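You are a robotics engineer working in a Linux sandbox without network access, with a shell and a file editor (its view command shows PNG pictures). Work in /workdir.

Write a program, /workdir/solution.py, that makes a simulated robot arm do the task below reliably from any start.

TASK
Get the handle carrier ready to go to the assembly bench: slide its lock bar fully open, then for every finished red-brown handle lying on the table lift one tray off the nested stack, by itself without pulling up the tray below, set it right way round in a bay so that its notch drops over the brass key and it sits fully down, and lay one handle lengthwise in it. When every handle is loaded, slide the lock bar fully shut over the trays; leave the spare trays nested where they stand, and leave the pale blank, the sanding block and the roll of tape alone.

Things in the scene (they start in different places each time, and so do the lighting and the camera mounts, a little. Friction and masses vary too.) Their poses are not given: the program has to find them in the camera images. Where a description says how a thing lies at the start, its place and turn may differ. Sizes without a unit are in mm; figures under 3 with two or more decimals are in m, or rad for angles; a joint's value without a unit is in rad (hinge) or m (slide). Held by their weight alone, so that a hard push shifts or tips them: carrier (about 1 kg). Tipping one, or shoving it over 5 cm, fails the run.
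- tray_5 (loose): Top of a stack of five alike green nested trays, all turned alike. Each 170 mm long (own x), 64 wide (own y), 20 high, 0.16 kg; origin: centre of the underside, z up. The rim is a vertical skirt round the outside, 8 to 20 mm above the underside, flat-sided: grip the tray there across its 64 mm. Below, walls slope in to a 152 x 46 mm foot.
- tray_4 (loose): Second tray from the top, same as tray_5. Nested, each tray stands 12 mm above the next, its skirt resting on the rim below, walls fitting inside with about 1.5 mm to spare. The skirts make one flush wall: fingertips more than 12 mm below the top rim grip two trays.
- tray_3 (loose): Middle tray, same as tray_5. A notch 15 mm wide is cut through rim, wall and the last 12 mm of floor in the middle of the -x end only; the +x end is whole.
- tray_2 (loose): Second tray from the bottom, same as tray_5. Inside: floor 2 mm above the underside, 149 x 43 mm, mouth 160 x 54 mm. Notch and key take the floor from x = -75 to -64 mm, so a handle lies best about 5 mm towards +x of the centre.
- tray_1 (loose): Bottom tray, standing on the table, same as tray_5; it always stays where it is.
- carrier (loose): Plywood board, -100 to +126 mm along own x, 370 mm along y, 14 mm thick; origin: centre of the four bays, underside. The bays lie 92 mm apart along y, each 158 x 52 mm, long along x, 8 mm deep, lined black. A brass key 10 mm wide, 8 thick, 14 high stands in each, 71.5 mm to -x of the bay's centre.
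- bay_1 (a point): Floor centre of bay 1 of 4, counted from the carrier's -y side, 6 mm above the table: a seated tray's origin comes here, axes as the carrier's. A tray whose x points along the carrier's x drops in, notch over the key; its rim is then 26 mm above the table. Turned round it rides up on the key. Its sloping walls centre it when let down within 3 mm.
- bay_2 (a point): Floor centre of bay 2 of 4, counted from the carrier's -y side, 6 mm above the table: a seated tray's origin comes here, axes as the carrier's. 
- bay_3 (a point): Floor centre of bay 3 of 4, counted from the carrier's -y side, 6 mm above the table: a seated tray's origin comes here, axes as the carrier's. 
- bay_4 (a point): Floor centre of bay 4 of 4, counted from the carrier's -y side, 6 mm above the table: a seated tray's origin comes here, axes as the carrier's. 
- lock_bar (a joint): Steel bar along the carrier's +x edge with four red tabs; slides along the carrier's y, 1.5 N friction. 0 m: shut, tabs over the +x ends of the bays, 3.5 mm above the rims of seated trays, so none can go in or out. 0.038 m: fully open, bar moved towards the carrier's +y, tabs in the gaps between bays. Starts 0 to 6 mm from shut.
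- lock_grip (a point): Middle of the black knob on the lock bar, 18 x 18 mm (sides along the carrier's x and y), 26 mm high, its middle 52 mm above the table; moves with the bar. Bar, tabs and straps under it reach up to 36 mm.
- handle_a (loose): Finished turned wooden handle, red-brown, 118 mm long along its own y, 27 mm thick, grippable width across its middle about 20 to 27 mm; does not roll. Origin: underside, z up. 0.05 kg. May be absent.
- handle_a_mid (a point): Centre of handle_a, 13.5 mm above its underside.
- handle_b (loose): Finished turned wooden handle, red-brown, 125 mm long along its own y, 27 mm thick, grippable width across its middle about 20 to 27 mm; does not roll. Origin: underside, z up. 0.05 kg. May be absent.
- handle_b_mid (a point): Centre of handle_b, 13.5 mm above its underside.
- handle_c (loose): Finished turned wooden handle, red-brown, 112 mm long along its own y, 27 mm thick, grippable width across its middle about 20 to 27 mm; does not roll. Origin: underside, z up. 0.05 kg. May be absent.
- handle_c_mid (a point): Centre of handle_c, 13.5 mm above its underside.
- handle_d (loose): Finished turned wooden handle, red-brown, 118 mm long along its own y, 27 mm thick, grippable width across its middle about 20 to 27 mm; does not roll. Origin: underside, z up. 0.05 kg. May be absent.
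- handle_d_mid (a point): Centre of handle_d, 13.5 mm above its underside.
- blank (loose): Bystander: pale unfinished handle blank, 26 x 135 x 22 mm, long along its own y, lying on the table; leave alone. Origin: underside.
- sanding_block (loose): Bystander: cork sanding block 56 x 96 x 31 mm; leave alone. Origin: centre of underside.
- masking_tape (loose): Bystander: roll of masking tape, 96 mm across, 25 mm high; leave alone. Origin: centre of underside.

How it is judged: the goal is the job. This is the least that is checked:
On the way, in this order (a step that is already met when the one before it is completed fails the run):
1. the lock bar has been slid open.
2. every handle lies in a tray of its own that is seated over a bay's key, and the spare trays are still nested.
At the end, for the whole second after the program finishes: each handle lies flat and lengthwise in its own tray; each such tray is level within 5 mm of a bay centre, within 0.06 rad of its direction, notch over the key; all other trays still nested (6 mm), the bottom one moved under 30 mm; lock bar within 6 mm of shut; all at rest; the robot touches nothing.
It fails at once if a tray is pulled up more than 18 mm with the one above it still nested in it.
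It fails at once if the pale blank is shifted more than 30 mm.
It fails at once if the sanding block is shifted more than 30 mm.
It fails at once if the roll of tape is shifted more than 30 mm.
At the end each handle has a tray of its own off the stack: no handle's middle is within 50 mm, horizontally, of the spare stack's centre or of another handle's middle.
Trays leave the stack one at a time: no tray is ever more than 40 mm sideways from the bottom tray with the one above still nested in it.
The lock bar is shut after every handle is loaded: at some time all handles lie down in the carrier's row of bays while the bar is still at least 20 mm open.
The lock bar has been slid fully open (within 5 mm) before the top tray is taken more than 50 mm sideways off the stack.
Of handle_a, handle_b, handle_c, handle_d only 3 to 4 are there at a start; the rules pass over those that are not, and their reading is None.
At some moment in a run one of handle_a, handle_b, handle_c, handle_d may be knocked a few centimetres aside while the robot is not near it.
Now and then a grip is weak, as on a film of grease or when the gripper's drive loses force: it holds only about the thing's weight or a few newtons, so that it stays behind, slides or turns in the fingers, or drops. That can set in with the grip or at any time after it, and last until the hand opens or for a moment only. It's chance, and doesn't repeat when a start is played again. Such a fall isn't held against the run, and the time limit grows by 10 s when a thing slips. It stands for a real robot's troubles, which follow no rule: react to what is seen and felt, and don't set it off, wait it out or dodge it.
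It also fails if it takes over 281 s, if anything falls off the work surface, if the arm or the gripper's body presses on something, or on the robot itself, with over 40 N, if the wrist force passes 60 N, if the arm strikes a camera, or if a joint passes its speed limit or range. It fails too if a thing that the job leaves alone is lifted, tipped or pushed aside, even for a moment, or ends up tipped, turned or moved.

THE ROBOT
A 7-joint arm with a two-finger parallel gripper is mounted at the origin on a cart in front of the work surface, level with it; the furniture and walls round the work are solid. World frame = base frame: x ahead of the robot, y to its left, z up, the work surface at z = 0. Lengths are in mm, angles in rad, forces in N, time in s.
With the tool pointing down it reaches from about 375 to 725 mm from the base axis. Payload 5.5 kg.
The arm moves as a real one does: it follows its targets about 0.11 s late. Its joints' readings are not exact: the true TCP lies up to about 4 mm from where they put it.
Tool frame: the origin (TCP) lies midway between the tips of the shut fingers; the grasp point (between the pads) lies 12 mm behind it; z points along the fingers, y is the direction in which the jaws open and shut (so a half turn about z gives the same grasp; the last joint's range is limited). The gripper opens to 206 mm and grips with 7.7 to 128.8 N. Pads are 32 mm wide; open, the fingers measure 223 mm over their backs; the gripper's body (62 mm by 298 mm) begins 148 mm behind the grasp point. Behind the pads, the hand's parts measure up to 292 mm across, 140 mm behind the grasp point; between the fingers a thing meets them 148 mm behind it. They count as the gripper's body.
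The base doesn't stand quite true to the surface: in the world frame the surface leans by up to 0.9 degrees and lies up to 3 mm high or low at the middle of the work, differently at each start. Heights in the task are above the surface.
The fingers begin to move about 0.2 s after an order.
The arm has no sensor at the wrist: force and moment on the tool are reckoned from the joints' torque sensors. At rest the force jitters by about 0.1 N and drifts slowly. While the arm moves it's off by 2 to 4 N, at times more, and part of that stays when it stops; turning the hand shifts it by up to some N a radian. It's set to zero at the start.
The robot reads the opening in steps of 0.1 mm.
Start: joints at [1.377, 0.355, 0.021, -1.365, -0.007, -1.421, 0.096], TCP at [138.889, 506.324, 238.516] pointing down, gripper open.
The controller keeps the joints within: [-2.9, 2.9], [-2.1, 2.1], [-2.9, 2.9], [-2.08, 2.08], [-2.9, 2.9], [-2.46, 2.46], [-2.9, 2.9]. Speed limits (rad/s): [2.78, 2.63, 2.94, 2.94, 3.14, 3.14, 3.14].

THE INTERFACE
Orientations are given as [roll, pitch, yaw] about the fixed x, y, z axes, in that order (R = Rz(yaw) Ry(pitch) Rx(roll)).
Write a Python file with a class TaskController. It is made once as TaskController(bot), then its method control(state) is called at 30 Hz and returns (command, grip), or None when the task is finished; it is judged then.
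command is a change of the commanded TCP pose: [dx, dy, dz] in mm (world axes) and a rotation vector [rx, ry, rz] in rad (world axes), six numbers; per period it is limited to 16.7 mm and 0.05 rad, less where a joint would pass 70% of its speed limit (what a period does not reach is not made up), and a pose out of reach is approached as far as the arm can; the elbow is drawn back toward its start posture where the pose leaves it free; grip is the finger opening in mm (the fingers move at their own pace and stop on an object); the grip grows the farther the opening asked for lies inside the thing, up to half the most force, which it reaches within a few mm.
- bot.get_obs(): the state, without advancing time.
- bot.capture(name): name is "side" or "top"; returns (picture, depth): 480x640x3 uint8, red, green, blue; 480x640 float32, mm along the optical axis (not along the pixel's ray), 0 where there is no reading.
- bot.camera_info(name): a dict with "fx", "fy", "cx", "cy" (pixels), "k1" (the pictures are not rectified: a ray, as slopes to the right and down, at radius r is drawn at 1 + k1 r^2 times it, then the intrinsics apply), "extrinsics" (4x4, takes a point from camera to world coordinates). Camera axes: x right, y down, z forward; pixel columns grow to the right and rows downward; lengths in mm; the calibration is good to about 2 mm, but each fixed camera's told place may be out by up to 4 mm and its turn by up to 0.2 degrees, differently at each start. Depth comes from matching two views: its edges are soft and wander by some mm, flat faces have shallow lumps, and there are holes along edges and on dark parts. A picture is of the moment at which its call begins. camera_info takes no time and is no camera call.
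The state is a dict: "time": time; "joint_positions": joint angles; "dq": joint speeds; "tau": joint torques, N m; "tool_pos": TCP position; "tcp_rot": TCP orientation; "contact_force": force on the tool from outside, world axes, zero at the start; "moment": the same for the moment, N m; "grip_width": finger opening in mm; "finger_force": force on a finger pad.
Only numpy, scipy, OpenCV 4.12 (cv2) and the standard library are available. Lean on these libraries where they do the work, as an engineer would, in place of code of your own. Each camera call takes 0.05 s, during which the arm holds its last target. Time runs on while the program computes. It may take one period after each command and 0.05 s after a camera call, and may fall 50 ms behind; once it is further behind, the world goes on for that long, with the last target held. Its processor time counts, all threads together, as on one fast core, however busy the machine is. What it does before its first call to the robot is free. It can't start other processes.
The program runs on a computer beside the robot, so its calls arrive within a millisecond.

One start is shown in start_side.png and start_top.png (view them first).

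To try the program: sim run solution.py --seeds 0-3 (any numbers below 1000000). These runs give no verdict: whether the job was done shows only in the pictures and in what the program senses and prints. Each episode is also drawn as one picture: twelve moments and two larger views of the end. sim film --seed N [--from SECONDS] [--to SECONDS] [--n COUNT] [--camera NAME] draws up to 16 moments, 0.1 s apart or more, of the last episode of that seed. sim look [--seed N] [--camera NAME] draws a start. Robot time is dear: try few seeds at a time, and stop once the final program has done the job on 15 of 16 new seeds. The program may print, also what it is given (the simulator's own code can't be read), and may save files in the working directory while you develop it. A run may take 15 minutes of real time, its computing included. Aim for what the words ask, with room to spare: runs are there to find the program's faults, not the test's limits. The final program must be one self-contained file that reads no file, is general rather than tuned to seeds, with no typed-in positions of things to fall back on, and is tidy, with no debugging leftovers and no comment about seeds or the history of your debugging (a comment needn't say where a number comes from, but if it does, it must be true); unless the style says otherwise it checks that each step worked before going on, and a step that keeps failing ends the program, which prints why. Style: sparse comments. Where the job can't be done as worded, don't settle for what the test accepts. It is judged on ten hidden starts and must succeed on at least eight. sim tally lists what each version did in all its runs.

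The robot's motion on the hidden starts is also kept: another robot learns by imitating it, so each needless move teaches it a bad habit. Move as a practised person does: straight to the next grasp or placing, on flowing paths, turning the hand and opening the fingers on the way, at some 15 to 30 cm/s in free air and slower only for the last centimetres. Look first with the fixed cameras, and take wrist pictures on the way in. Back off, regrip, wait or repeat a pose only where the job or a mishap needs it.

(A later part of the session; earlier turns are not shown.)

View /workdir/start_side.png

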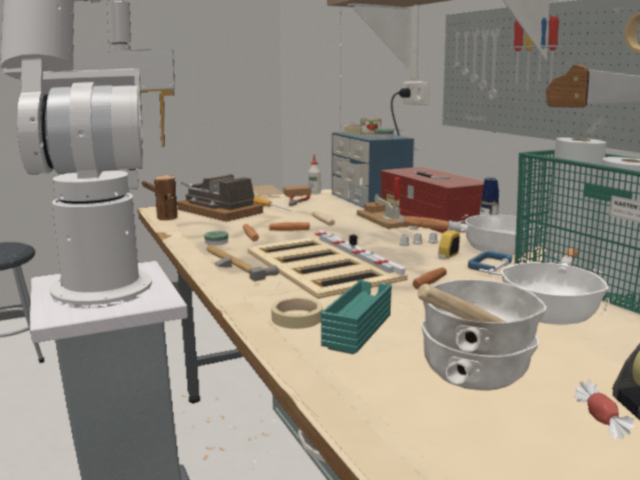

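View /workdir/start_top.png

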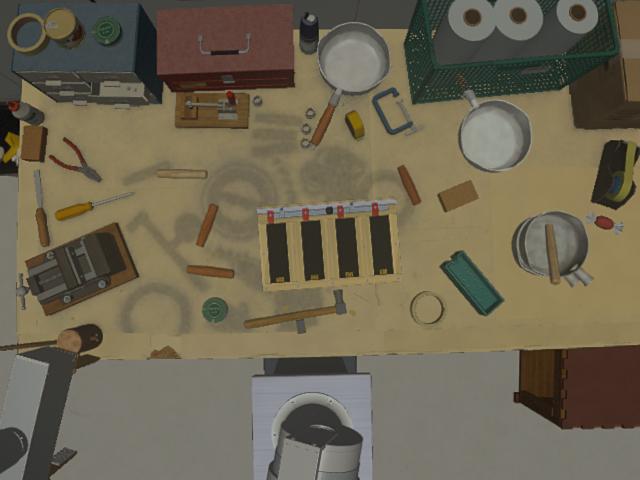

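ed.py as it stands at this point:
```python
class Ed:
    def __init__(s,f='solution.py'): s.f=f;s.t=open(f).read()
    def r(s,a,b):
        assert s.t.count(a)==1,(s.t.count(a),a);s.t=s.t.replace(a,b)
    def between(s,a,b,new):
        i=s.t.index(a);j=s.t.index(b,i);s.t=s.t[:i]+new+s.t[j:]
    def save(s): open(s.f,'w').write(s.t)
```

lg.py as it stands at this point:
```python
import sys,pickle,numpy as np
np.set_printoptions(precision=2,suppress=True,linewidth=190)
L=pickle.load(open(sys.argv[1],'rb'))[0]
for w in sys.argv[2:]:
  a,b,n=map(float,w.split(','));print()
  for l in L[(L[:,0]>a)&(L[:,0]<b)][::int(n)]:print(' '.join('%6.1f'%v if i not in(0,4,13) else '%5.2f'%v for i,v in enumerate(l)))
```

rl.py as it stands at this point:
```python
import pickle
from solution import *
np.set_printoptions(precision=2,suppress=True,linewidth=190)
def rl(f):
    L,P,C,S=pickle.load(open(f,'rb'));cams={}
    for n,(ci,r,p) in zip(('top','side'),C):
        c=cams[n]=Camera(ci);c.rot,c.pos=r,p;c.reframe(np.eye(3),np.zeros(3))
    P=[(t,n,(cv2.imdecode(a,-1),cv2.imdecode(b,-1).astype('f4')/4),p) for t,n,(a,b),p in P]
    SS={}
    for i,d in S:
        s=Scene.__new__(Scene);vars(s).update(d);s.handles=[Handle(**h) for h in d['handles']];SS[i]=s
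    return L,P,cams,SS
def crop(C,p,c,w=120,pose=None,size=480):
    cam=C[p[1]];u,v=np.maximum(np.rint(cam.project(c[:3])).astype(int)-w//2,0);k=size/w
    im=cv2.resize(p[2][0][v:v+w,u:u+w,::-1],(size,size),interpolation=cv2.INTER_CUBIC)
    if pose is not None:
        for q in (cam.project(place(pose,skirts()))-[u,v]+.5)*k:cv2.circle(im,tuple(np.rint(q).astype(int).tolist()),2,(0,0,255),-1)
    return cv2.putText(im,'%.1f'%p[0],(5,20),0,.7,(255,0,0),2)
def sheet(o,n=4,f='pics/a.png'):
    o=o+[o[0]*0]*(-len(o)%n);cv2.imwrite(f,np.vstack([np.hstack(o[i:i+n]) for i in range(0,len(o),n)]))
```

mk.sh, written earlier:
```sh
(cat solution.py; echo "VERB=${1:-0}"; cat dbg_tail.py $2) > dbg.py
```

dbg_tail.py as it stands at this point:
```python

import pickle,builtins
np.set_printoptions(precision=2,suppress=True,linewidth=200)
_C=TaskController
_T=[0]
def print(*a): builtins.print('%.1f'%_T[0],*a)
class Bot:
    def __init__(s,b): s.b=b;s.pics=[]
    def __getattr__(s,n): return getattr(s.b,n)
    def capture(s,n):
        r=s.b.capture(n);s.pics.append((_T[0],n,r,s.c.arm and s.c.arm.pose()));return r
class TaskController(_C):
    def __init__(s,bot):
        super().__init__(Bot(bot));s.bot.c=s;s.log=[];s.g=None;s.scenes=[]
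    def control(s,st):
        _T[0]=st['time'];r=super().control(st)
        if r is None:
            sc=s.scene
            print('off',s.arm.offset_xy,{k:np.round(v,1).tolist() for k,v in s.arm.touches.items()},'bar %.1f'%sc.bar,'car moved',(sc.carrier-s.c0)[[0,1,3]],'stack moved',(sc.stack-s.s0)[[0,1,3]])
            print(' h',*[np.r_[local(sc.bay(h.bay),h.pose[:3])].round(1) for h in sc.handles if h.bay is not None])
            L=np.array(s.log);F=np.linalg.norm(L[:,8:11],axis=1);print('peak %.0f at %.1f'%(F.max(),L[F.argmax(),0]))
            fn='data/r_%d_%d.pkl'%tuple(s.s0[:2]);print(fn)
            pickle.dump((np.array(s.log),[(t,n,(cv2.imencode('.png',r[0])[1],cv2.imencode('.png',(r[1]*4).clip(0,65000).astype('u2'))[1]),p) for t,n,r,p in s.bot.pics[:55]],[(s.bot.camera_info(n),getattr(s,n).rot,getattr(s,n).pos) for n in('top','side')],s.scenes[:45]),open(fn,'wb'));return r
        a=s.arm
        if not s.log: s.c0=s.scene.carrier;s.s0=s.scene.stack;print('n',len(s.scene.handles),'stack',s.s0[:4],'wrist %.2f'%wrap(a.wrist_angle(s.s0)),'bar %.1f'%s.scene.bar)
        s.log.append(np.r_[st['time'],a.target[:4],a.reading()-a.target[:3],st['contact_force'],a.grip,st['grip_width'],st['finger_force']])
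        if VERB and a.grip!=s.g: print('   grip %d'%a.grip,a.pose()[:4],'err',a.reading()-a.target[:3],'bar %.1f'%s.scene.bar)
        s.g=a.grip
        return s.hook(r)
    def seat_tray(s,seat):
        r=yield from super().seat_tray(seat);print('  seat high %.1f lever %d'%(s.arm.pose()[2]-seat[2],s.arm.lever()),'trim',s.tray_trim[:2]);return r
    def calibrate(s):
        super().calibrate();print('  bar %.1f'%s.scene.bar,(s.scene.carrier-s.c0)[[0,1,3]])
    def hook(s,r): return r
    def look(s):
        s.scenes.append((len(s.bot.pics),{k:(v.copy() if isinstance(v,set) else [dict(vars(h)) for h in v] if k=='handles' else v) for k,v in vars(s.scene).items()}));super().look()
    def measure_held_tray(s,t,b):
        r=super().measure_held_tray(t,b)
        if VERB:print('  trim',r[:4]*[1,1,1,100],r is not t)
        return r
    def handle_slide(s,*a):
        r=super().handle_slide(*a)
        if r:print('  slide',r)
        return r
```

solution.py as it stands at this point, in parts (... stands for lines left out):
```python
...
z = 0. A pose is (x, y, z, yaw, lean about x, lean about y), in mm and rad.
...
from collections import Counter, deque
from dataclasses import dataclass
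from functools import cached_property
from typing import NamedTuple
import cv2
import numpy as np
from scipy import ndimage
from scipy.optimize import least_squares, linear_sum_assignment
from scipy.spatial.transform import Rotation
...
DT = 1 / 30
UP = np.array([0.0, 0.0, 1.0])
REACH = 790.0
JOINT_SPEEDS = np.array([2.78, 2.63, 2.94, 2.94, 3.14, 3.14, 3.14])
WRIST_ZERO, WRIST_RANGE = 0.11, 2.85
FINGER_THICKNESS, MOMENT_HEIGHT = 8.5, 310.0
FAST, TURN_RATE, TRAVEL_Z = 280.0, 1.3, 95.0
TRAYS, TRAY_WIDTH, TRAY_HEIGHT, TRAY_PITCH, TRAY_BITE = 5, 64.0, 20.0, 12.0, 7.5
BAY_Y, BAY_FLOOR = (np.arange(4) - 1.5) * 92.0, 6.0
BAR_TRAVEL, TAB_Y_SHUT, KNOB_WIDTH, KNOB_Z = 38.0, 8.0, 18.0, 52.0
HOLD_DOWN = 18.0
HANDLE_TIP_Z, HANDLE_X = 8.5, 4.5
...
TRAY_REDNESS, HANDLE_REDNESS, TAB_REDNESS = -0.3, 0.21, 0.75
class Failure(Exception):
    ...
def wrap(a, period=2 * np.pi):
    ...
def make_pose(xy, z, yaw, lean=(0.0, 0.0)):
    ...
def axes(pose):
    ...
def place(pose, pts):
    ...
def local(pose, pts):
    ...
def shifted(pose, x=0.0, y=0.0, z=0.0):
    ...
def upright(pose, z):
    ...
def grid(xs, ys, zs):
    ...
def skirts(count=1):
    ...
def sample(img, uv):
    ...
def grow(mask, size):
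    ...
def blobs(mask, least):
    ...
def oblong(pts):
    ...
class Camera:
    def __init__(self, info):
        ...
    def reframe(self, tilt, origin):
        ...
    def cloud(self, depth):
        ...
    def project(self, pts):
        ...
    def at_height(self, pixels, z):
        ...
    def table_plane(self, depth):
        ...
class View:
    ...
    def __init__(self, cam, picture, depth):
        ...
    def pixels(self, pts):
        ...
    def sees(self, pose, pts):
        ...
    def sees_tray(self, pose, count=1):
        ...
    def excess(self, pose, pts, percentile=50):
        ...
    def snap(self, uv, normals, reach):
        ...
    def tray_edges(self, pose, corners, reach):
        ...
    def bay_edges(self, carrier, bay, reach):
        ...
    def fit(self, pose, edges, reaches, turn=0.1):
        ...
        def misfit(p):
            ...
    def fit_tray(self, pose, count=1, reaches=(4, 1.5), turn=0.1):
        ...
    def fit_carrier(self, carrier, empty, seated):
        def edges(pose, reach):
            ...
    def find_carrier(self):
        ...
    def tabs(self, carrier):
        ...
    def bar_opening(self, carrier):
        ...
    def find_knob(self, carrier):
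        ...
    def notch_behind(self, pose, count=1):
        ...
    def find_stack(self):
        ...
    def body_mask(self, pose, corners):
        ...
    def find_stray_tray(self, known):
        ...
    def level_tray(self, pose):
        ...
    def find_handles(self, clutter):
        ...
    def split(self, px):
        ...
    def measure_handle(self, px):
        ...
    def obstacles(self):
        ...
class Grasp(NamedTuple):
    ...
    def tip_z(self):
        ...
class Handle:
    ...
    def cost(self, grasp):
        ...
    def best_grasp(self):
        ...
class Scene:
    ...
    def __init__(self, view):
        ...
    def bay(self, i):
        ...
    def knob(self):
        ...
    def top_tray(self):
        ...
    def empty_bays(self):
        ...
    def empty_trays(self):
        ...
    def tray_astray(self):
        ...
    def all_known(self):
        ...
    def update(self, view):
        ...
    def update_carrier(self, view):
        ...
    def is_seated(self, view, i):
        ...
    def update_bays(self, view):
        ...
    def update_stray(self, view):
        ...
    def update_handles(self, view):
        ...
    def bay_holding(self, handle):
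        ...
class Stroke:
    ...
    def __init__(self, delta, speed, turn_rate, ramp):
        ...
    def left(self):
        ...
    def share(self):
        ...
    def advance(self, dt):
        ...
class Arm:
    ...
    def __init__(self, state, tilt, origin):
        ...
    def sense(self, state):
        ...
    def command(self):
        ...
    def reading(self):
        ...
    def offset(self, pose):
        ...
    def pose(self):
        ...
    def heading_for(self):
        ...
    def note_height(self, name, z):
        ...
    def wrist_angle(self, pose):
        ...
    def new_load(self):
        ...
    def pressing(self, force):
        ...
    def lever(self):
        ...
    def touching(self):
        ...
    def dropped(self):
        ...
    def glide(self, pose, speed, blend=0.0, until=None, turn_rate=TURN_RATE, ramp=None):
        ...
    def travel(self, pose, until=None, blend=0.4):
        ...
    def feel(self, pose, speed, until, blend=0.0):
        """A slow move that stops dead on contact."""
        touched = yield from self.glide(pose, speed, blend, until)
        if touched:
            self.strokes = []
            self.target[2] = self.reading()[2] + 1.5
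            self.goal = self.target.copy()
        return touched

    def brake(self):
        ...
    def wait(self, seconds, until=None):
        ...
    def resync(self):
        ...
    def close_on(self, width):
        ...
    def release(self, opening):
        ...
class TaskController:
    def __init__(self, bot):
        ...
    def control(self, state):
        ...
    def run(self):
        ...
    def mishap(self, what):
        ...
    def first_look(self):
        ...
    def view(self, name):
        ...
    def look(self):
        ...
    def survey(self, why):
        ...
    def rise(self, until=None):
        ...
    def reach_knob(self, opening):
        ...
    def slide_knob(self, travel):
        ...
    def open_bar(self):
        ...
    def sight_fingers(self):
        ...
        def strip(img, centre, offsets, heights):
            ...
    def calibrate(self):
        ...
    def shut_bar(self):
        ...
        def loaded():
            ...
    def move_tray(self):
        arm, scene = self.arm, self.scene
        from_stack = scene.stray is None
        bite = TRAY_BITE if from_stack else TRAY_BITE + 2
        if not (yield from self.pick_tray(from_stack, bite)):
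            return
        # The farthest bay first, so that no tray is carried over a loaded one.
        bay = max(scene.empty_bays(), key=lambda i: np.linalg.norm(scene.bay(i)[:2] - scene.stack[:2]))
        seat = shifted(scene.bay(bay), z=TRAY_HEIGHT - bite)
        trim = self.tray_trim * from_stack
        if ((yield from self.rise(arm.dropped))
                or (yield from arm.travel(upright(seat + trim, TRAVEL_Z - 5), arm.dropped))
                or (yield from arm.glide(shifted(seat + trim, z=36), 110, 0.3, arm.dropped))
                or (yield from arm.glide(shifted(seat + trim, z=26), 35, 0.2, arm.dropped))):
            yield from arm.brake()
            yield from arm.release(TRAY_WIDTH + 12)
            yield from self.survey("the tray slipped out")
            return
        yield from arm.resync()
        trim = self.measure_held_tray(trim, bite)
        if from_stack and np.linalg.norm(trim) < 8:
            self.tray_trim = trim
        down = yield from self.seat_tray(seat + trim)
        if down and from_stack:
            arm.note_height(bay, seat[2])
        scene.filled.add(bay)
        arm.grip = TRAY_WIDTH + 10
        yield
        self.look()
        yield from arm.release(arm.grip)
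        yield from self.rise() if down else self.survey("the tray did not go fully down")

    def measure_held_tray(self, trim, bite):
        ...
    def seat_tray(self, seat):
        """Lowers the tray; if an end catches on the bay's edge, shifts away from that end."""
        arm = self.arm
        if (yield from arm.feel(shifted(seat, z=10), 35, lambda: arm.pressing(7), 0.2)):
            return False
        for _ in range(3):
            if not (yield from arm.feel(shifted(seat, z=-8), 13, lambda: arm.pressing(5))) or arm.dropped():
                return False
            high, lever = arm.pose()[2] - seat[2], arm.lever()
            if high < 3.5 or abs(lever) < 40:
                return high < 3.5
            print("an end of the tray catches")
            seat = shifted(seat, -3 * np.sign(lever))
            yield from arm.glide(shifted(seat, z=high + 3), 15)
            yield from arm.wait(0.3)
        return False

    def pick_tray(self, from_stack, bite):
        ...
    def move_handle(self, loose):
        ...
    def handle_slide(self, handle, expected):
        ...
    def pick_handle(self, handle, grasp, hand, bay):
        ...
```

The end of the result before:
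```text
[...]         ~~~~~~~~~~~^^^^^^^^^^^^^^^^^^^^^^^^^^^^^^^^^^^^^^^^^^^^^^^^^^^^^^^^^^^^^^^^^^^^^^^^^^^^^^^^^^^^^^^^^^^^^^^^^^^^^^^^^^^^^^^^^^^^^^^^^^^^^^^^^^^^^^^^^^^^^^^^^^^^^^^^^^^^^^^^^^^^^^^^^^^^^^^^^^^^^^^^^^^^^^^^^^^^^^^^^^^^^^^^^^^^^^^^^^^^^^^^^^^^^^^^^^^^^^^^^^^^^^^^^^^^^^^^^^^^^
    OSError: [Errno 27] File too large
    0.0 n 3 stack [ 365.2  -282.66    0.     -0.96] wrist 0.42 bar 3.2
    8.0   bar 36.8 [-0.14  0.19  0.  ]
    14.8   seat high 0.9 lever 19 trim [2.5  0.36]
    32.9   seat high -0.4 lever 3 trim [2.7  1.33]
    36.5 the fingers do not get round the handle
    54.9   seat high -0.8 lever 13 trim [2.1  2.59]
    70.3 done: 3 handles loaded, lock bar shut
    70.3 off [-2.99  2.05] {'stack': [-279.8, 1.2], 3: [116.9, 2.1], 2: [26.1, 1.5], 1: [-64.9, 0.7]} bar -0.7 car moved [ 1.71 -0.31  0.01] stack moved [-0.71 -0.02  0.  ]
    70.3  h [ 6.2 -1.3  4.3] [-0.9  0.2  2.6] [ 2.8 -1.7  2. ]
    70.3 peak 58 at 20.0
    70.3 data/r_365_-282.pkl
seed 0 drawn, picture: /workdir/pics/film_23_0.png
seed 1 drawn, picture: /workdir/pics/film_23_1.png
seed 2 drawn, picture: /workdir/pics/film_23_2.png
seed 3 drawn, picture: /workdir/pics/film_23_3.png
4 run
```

```bash
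cd /workdir; python3 - <<'E'
from ed import Ed
e=Ed()
e.between("        for _ in range(3):\n            if not (yield from arm.feel(shifted(seat, z=-8)","            high, lever",'''        # The first tray is let down until it lands, which tells the bays' height for the others.
        lowest = 0.5 if len(arm.touches) > 1 else -6
        for _ in range(3):
            if not (yield from arm.feel(shifted(seat, z=2.5), 14, lambda: arm.pressing(4), 0.2)):
                yield from arm.feel(shifted(seat, z=lowest), 7, lambda: arm.pressing(4))
            if arm.dropped():
                return False
''')
e.r("if down and from_stack:","if down and from_stack and len(arm.touches) == 1 and arm.pressing(4):")
e.r("self.reading()[2] + 1.5","self.reading()[2] + 2")
e.save()
e=Ed('dbg_tail.py');e.r("dict(vars(h))","dict(vars(h),view=None)");e.save()
E
rm data/r_*; sh mk.sh 0; sim run dbg.py --seeds 3-4
```

View /workdir/pics/film_23_1.png

```text
seed 3: ran (75.37 s, 0.43 s of it while the program computed)
  peaks (forces smoothed over 0.04 s; joint_speed as a share of its limit): {'wrist_N': 46.97, 'joint_speed': 0.27}
  printed:
    0.0 n 3 stack [ 365.2  -282.66    0.     -0.96] wrist 0.42 bar 3.2
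    8.0   bar 36.8 [-0.14  0.19  0.  ]
    14.9   seat high 1.0 lever 19 trim [2.53 0.36]
    29.7 the tray slipped out
    41.0   seat high 0.4 lever 53 trim [2.68 1.37]
    58.1   seat high 0.8 lever -12 trim [2.31 2.46]
    73.6 done: 3 handles loaded, lock bar shut
    73.6 off [-2.99  2.05] {'stack': [-279.8, 1.2], 3: [116.8, 2.2]} bar -1.0 car moved [ 1.01 -0.03  0.01] stack moved [-1.95 -0.96  0.01]
    73.6  h [ 6.7 -1.2  3.4] [-0.4 -0.1  4.6] [ 2.1 -1.4  2.3]
    73.6 peak 61 at 20.1
    73.6 data/r_365_-282.pkl
seed 4: stopped at 66.97 s: the force at the wrist passed 60 N (66.97 s)
  peaks (forces smoothed over 0.04 s; joint_speed as a share of its limit): {'wrist_N': 60.0, 'joint_speed': 0.52}
  printed:
    0.0 n 3 stack [ 552.53 -404.94    0.     -1.54] wrist 1.01 bar 1.9
    8.9   bar 37.5 [3.07 6.14 0.  ]
    16.6   seat high -0.4 lever -7 trim [-0.83 -0.57]
    35.8   seat high 0.7 lever 174 trim [-1.46  0.03]
    53.9   seat high 0.6 lever 169 trim [-1.46  0.03]
seed 3 drawn, picture: /workdir/pics/film_25_3.png
seed 4 drawn, picture: /workdir/pics/film_25_4.png
2 run
```

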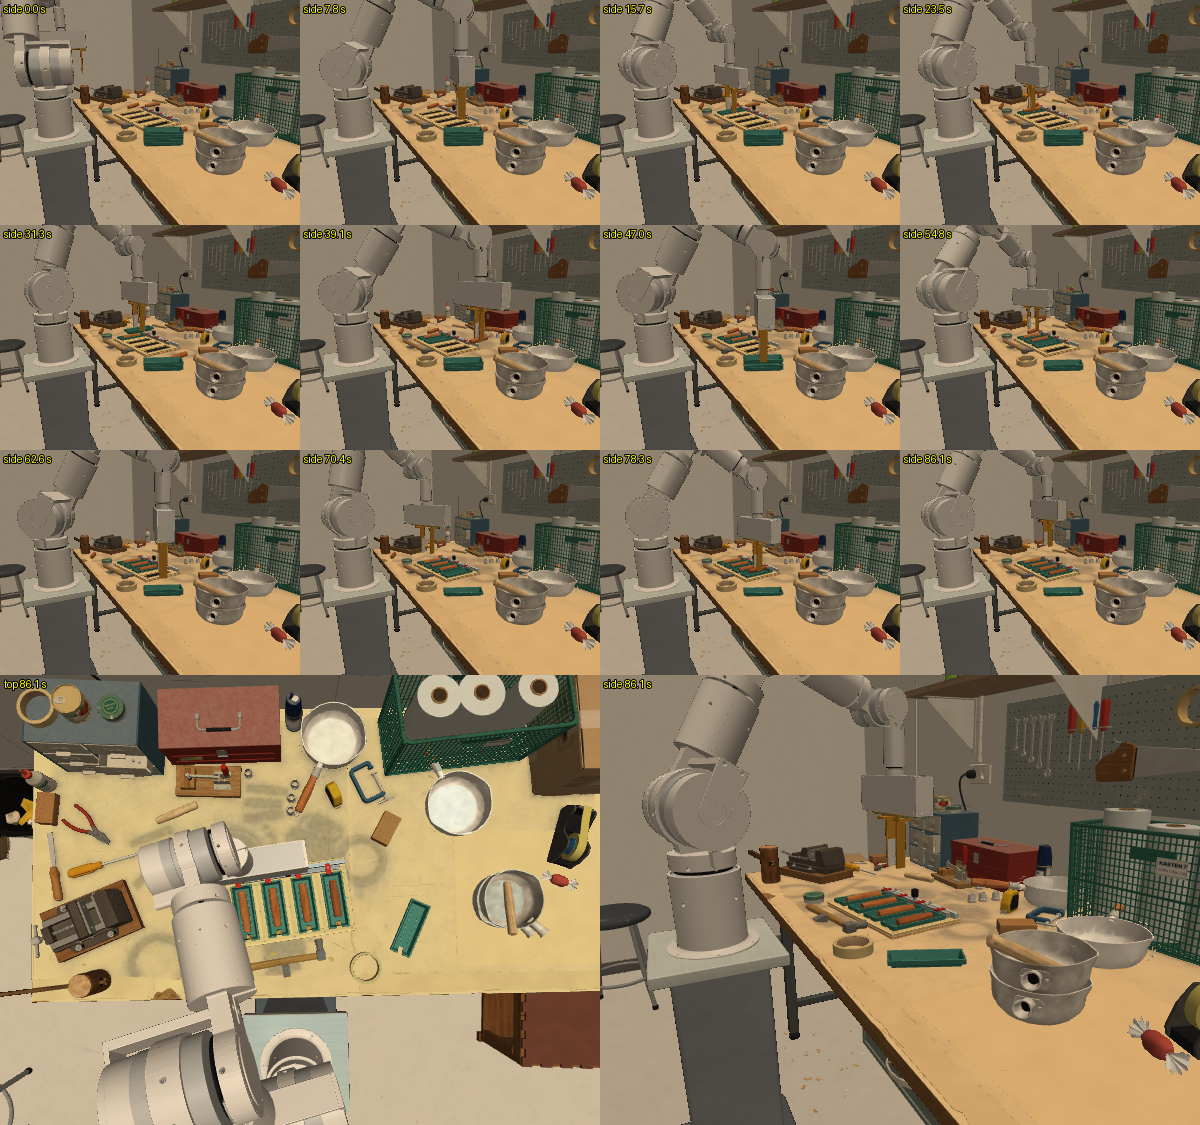

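```bash
cd /workdir; python3 lg.py data/r_365_-282.pkl 19.7,20.6,1 3.9,6.2,2 69.6,72,1;  sim film --seed 4 --from 65.5 --to 66.97 --n 4 --camera side; python3 - <<'E'
from rl import *
L=rl('data/r_365_-282.pkl')[0];F=np.linalg.norm(L[:,8:11],axis=1)
from scipy.signal import find_peaks
print([(round(L[i,0],1).item(),int(F[i])) for i in find_peaks(F,12,distance=20)[0]])
E
```

```text

19.73  516.7 -309.9    9.8 -1.36    0.1    0.5    0.8   -0.6   -2.9   -0.0   10.0   56.0  0.00
19.77  516.7 -309.9    9.8 -1.36    0.1    0.5    0.6   -0.4   -2.9    0.1   10.0   56.0  0.00
19.80  516.7 -309.9    9.8 -1.36    0.2    0.5    0.5   -0.5   -2.8    0.2   10.0   56.0  0.00
19.83  516.7 -309.9    9.8 -1.36    0.2    0.3    0.4   -0.5   -2.8    0.4   10.0   55.0  0.00
19.87  516.7 -309.9    9.8 -1.36    0.1    0.2    0.3   -0.4   -2.7    0.5   10.0   50.4  0.00
19.90  516.7 -309.9    9.8 -1.36    0.1    0.2    0.2   -0.3   -2.7    0.5   10.0   43.9  0.00
19.93  516.7 -309.9    9.8 -1.36   -0.0    0.3   -0.1   -0.5   -2.4    0.6   10.0   36.3  0.00
19.97  516.7 -309.9    9.8 -1.36   -0.2    0.4   -0.4   -0.5   -2.2    0.5   10.0   28.2  0.00
20.00  516.7 -309.9    9.8 -1.36   -0.3    0.5   -0.6   -0.4   -2.1    0.7   10.0   20.1  0.00
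20.03  516.7 -309.9    9.8 -1.36   -0.4    0.5   -0.8   -3.6    3.9   39.0   10.0   18.7 64.42
20.07  516.7 -309.9    9.9 -1.36   -0.3    0.5   -0.9   -9.5   10.4   58.9   10.0   18.7 64.42
20.10  516.7 -309.9   10.3 -1.36   -0.2    0.4   -1.2   -8.0    7.5   46.3   10.0   18.7 64.41
20.13  516.7 -309.9   10.9 -1.36   -0.1    0.3   -1.8   -5.8    4.8   34.9   10.0   18.7 64.41
20.17  516.7 -309.9   11.8 -1.36   -0.0    0.3   -2.8   -5.9    5.0   36.2   10.0   18.7 64.41
20.20  516.7 -309.9   13.2 -1.36    0.0    0.2   -4.2   -5.1    3.7   30.1   10.0   18.7 64.40
20.23  516.7 -309.9   15.1 -1.36    0.1    0.2   -6.0   -2.8    0.1   12.4   10.0   18.7 64.39
20.27  516.7 -309.9   17.5 -1.36    0.1    0.2   -8.3   -1.2   -2.1   -0.7   10.0   18.7 64.38
20.30  516.7 -309.9   20.4 -1.36    0.2    0.2  -11.0   -1.6   -1.7   -1.3   10.0   18.7 64.39
20.33  516.7 -309.9   23.9 -1.36    0.5    0.1  -13.7   -0.4   -2.6   -1.5   10.0   18.7 64.38
20.37  516.7 -309.9   27.8 -1.36    0.1    0.3  -16.4   -0.2   -2.0   -2.7   10.0   18.7 64.39
20.40  516.7 -309.9   32.1 -1.36   -1.2    1.0  -18.9   -0.3   -2.2   -3.3   10.0   18.7 64.39
20.43  516.7 -309.9   36.9 -1.36   -2.8    1.8  -21.0   -1.2   -1.8   -4.5   10.0   18.7 64.38
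20.47  516.7 -309.9   41.9 -1.36   -4.0    2.4  -22.6   -1.7   -1.6   -5.4   10.0   18.7 64.39
20.50  516.7 -309.9   47.1 -1.36   -4.6    2.6  -23.6   -1.5   -1.5   -5.2   10.0   18.7 64.39
20.53  516.7 -309.9   52.5 -1.36   -4.4    2.5  -23.9   -1.7   -2.2   -4.3   10.0   18.7 64.39
20.57  516.7 -309.9   57.8 -1.36   -3.7    2.1  -23.6   -0.7   -2.0   -4.0   10.0   18.7 64.39

 3.92  583.5  -25.3   49.0  0.02   -1.1    0.4   -1.1   -0.8   -1.1   -1.0   12.0   42.1  0.00
 3.98  583.5  -25.3   49.0  0.02   -0.8    0.3   -1.3   -0.7   -0.8   -0.5   12.0   42.1  0.00
 4.05  583.5  -25.3   49.0  0.02   -0.6   -0.0   -1.7   -0.7   -1.1   -0.8   12.0   36.5  0.00
 4.12  583.5  -25.3   49.0  0.02   -0.7    0.0   -2.0   -1.1    5.1    0.5   12.0   22.4  3.53
 4.18  583.5  -25.3   46.5  0.02   -0.8    0.4    0.6   -0.3   -0.4   -7.8   12.0   17.7 64.38
 4.25  583.5  -25.0   46.1  0.02   -0.7    0.3    0.8   -5.5   -0.0   10.9   12.0   17.7 64.41
 4.32  583.4  -23.7   46.3  0.02   -0.6   -1.4    0.5   -7.3    0.1   24.4   12.0   17.7 64.44
 4.38  583.4  -21.3   46.3  0.02   -0.6   -3.9    0.6   -6.8   -3.5   16.3   12.0   17.7 64.43
 4.45  583.3  -18.3   46.3  0.02   -0.5   -6.4    0.6   -6.7   -3.3   16.5   12.0   17.7 64.44
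 4.52  583.2  -15.3   46.2  0.02   -0.5   -8.2    0.6   -6.7   -3.5   17.5   12.0   17.7 64.44
 4.58  583.1  -12.3   46.2  0.02   -0.4   -9.9    0.7   -6.4   -4.6   16.7   12.0   17.7 64.44
 4.65  583.1   -9.3   46.2  0.02   -0.4  -10.9    0.7   -6.4   -3.9   17.0   12.0   17.7 64.45
 4.72  583.0   -6.3   46.2  0.02   -0.4  -11.3    0.7   -6.8   -4.1   17.7   12.0   17.7 64.45
 4.78  582.9   -3.3   46.2  0.02   -0.4  -11.2    0.7   -7.1   -4.2   18.3   12.0   17.7 64.45
 4.85  582.8   -0.3   46.2  0.02   -0.4  -11.1    0.7   -7.2   -3.4   19.1   12.0   17.7 64.45
 4.92  582.8    2.7   46.2  0.02   -0.5  -11.1    0.7   -7.3   -4.1   18.7   12.0   17.7 64.45
 4.98  582.7    5.7   46.2  0.02   -0.5  -11.0    0.7   -7.9   -4.0   17.9   12.0   17.7 64.45
 5.05  582.6    8.6   46.2  0.02   -0.5  -10.9    0.7   -6.7   -4.4   18.1   12.0   17.7 64.45
 5.12  582.6   11.0   46.2  0.02   -0.5  -10.3    0.7   -6.3   -4.5   18.8   12.0   17.7 64.45
 5.18  582.5   12.7   46.3  0.02   -0.5   -9.2    0.7   -6.5   -4.1   18.3   12.0   17.7 64.45
 5.25  582.5   14.0   46.3  0.02   -0.6   -7.9    0.7   -6.9   -3.5   18.4   12.0   17.7 64.45
 5.32  582.5   15.0   46.3  0.02   -0.6   -7.0    0.7   -6.8   -3.6   19.0   12.0   17.7 64.44
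 5.38  582.4   16.0   46.3  0.02   -0.6   -6.6    0.7   -6.8   -4.0   18.6   12.0   17.7 64.44
 5.45  582.4   17.0   46.3  0.02   -0.6   -6.6    0.7   -6.5   -4.3   18.5   12.0   17.7 64.44
 5.52  581.8   10.7   47.0  0.02   -0.0    0.4    0.0   -6.4   -4.2   18.3   40.0   17.7 64.44
 5.58  581.8   10.7   47.0  0.02   -0.1    1.0    0.1   -3.1   -2.4    7.9   40.0   17.7 64.42
 5.65  581.8   10.7   47.0  0.02   -0.0    0.8    0.1   -0.7   -0.4    5.7   40.0   17.7 64.40
 5.72  581.8   10.7   47.0  0.02   -0.1    0.2    0.0    0.9   -2.0   -1.7   40.0   20.5  0.00
 5.78  581.8   10.7   47.6  0.02   -0.1   -0.1   -0.7    1.2   -1.9   -1.5   40.0   32.8  0.00
 5.85  581.8   10.7   49.6  0.02   -0.2    0.1   -2.7    1.0   -1.8   -1.8   40.0   38.2  0.00
 5.92  581.8   10.7   53.6  0.02    0.3    0.4   -6.2    0.6   -1.6   -2.7   40.0   39.6  0.00
 5.98  581.8   10.7   59.6  0.02    1.2    0.6  -10.6    2.3   -1.3   -2.5   40.0   39.9  0.00
 6.05  581.8   10.7   67.0  0.02   -0.9    0.4  -14.9    0.9   -0.6   -3.4   40.0   40.0  0.00
 6.12  581.8   10.7   75.0  0.02   -3.2    0.2  -17.3   -0.2   -0.3   -3.6   40.0   40.0  0.00
 6.18  581.7   10.6   82.4  0.02   -2.6    0.3  -16.6    0.2   -0.9   -2.6   44.0   40.0  0.00

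69.63  579.4   10.4   54.1  0.03   -0.6    0.8    8.9    0.4   -2.2   -0.2   34.0   34.0  0.00
69.67  579.4   10.4   52.6  0.03   -0.4    1.0    8.1    0.1   -2.0    0.2   34.0   34.0  0.00
69.70  579.4   10.4   51.6  0.03   -0.2    1.2    6.9    0.5   -1.5   -0.3   34.0   34.0  0.00
69.73  579.4   10.4   51.0  0.03   -0.1    1.4    5.2    0.4   -1.0   -0.6   34.0   34.0  0.00
69.77  579.4   10.4   50.8  0.03   -0.1    1.5    3.4    0.3   -1.3   -0.4   34.0   34.0  0.00
69.80  579.4   10.4   50.8  0.03   -0.3    1.6    1.7    0.2   -1.7   -0.8   34.0   34.0  0.00
69.83  579.4   10.4   50.8  0.03   -0.6    1.6    0.5   -0.1   -1.9   -0.9   12.0   34.0  0.00
69.92  579.4   10.4   50.8  0.03   -0.8    1.7   -0.6    0.3   -1.4   -0.3   12.0   34.0  0.00
69.95  579.4   10.4   50.8  0.03   -0.6    1.5   -0.6    0.4   -1.3    0.2   12.0   34.0  0.00
69.98  579.4   10.4   50.8  0.03   -0.6    1.2   -0.6    0.4   -1.3    0.1   12.0   34.0  0.00
70.02  579.4   10.4   50.8  0.03   -0.6    1.0   -0.5    0.1   -1.2   -0.3   12.0   34.0  0.00
70.05  579.4   10.4   50.8  0.03   -0.6    0.7   -0.5    0.2   -1.4   -0.4   12.0   34.0  0.00
70.08  579.4   10.4   50.8  0.03   -0.6    0.4   -0.5    0.2   -1.4   -0.6   12.0   34.0  0.00
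70.12  579.4   10.4   50.8  0.03   -0.6    0.2   -0.4    0.4   -1.6   -0.7   12.0   31.0  0.00
70.15  579.4   10.4   50.8  0.03   -0.6    0.1   -0.4    0.4   -1.4   -0.7   12.0   25.4  0.00
70.18  579.4   10.4   50.8  0.03   -0.6    0.1   -0.4    0.3    0.4   -0.4   12.0   18.9  3.12
70.22  579.4   10.4   50.2  0.03   -0.6    0.0    0.2    0.3   -0.9   -1.3   12.0   17.5 64.40
70.25  579.4   10.4   50.0  0.03   -0.6    0.0    0.4    0.3   -0.4   -1.6   12.0   17.5 64.40
70.28  579.4   10.4   49.8  0.03   -0.6    0.1    0.6   -0.2   -0.4   -1.3   12.0   17.5 64.40
70.32  579.4   10.4   49.6  0.03   -0.6    0.0    0.8   -3.3   -0.1    0.3   12.0   17.5 64.40
70.35  579.4   10.4   49.4  0.03   -0.6    0.0    1.0   -4.4    0.1    0.5   12.0   17.5 64.40
70.38  579.4   10.4   49.2  0.03   -0.4   -0.0    1.2   -4.1   -0.5   -0.3   12.0   17.5 64.40
70.42  579.4   10.4   49.0  0.03   -0.2   -0.1    1.4   -4.1   -0.9   -1.2   12.0   17.5 64.40
70.45  579.4   10.4   48.7  0.03    0.2   -0.1    1.7   -3.6   -1.0   -2.2   12.0   17.5 64.40
70.48  579.4   10.4   48.5  0.03    0.6   -0.1    1.9   -2.9   -1.1   -3.5   12.0   17.5 64.39
70.52  579.4   10.4   48.3  0.03    0.9   -0.1    2.1   -3.3   -1.0   -1.9   12.0   17.5 64.40
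70.55  579.4   10.4   48.1  0.03    1.0   -0.1    2.2   -4.9    0.0    3.8   12.0   17.5 64.41
70.58  579.4   10.1   48.0  0.03    1.0    0.1    2.3   -5.2   -1.0    9.8   12.0   17.5 64.42
70.62  579.5    9.6   48.0  0.03    1.0    0.6    2.3   -6.4    0.3   13.8   12.0   17.5 64.43
70.65  579.5    8.8   48.0  0.03    1.0    1.4    2.3   -6.9    0.1   15.4   12.0   17.5 64.43
70.68  579.5    7.7   47.9  0.03    0.9    2.5    2.3   -7.4    0.1   15.5   12.0   17.5 64.43
70.72  579.6    6.4   47.9  0.03    0.9    3.7    2.4   -7.6    0.1   15.5   12.0   17.5 64.43
70.75  579.6    4.9   47.9  0.03    0.8    5.2    2.4   -7.7    0.1   15.8   12.0   17.5 64.43
70.78  579.6    3.4   47.9  0.03    0.8    6.7    2.4   -7.9    0.1   15.8   12.0   17.5 64.43
70.82  579.7    1.9   47.8  0.03    0.8    8.2    2.4   -8.2    0.8   16.1   12.0   17.5 64.43
70.85  579.7    0.4   47.8  0.03    0.7    9.3    2.4   -7.9    0.8   16.8   12.0   17.5 64.43
70.88  579.8   -1.1   47.8  0.03    0.7   10.1    2.5   -7.6    0.9   16.9   12.0   17.5 64.43
70.92  579.8   -2.6   47.8  0.03    0.7   10.5    2.5   -7.1    0.9   16.5   12.0   17.5 64.43
70.95  579.9   -4.1   47.8  0.03    0.7   10.7    2.5   -6.7    1.1   16.6   12.0   17.5 64.43
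70.98  579.9   -5.6   47.8  0.03    0.7   10.7    2.5   -5.9    1.0   16.5   12.0   17.5 64.43
71.02  580.0   -7.1   47.7  0.03    0.6   10.7    2.5   -5.6    0.7   15.9   12.0   17.5 64.43
71.05  580.0   -8.6   47.7  0.03    0.6   10.6    2.5   -5.8    0.3   15.5   12.0   17.5 64.43
71.08  580.1  -10.1   47.7  0.03    0.6   10.5    2.5   -5.1    0.6   20.1   12.0   17.5 64.43
71.12  580.1  -11.6   47.8  0.03    0.6   10.4    2.4   -4.3    0.7   23.9   12.0   17.5 64.44
71.15  580.2  -13.1   47.9  0.03    0.6   10.2    2.3   -3.7    0.5   25.3   12.0   17.5 64.45
71.18  580.2  -14.6   48.0  0.03    0.6   10.0    2.2   -2.8    0.2   25.1   12.0   17.5 64.45
71.22  580.2  -16.1   48.0  0.03    0.6    9.8    2.1   -2.2    0.3   24.0   12.0   17.5 64.45
71.25  580.3  -17.6   48.1  0.03    0.6    9.8    2.1   -1.1    0.2   24.1   12.0   17.5 64.45
71.28  580.3  -19.1   48.2  0.03    0.6    9.7    2.0   -0.0   -0.1   24.4   12.0   17.5 64.46
71.32  580.4  -20.6   48.2  0.03    0.6    9.7    1.9    0.7    0.2   24.4   12.0   17.5 64.46
71.35  580.4  -22.1   48.3  0.03    0.6    9.6    1.9    0.9    0.7   23.5   12.0   17.5 64.46
71.38  580.5  -23.4   48.3  0.03    0.6    9.4    1.8    0.2    0.9   20.7   12.0   17.5 64.45
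71.42  580.5  -24.5   48.4  0.03    0.6    9.0    1.8   -1.4    1.0   20.6   12.0   17.5 64.45
71.45  580.5  -25.5   48.4  0.03    0.6    8.5    1.7   -2.7    0.5   22.5   12.0   17.5 64.46
71.48  580.6  -26.3   48.5  0.03    0.6    7.9    1.7   -3.8    0.2   23.9   12.0   17.5 64.46
71.52  580.6  -27.0   48.5  0.03    0.7    7.3    1.6   -5.4    0.1   24.4   12.0   17.5 64.46
71.55  580.6  -27.6   48.6  0.03    0.7    6.6    1.5   -5.8    0.0   24.8   12.0   17.5 64.46
71.58  580.6  -28.1   48.7  0.03    0.7    6.0    1.4   -6.3    0.2   24.6   12.0   17.5 64.46
71.62  580.6  -28.6   48.8  0.03    0.7    5.6    1.4   -6.2    0.6   24.0   12.0   17.5 64.46
71.65  580.6  -29.1   48.8  0.03    0.7    5.3    1.3   -6.4    0.6   23.1   12.0   17.5 64.46
71.68  580.7  -29.6   48.9  0.03    0.7    5.2    1.3   -6.4    0.4   22.2   12.0   17.5 64.46
71.72  580.7  -30.1   48.9  0.03    0.7    5.1    1.2   -6.3    0.8   21.4   12.0   17.5 64.46
71.75  580.7  -30.6   48.9  0.03    0.7    5.1    1.2   -6.8    0.8   20.8   12.0   17.5 64.46
71.78  581.4  -25.9   50.1  0.03    0.0    0.0    0.0   -7.3    0.7   20.7   40.0   17.5 64.46
71.82  581.4  -25.9   50.1  0.03    0.0   -0.1   -0.0   -7.7    7.5   23.4   40.0   17.5 64.45
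71.85  581.4  -25.9   50.1  0.03    0.1   -0.0    0.0  -10.6    0.8   19.0   40.0   17.5 64.44
71.88  581.4  -25.9   50.1  0.03    0.2    0.0    0.1   -5.1    0.3    3.5   40.0   17.5 64.41
71.92  581.4  -25.9   50.1  0.03    0.5    0.1    0.2   -1.2    0.3   -6.8   40.0   17.5 64.39
71.95  581.4  -25.9   50.1  0.03    0.5    0.0    0.2   -3.8    0.4   -2.7   40.0   17.5 64.39
71.98  581.4  -25.9   50.1  0.03    0.5    0.0    0.1   -1.3    0.6    0.2   40.0   17.5 64.40
picture: /workdir/pics/part_1_4.png
[(4.3, 28), (5.3, 20), (10.6, 18), (14.9, 23), (20.1, 60), (28.8, 20), (36.8, 17), (54.0, 14), (71.2, 25), (71.8, 25)]
```

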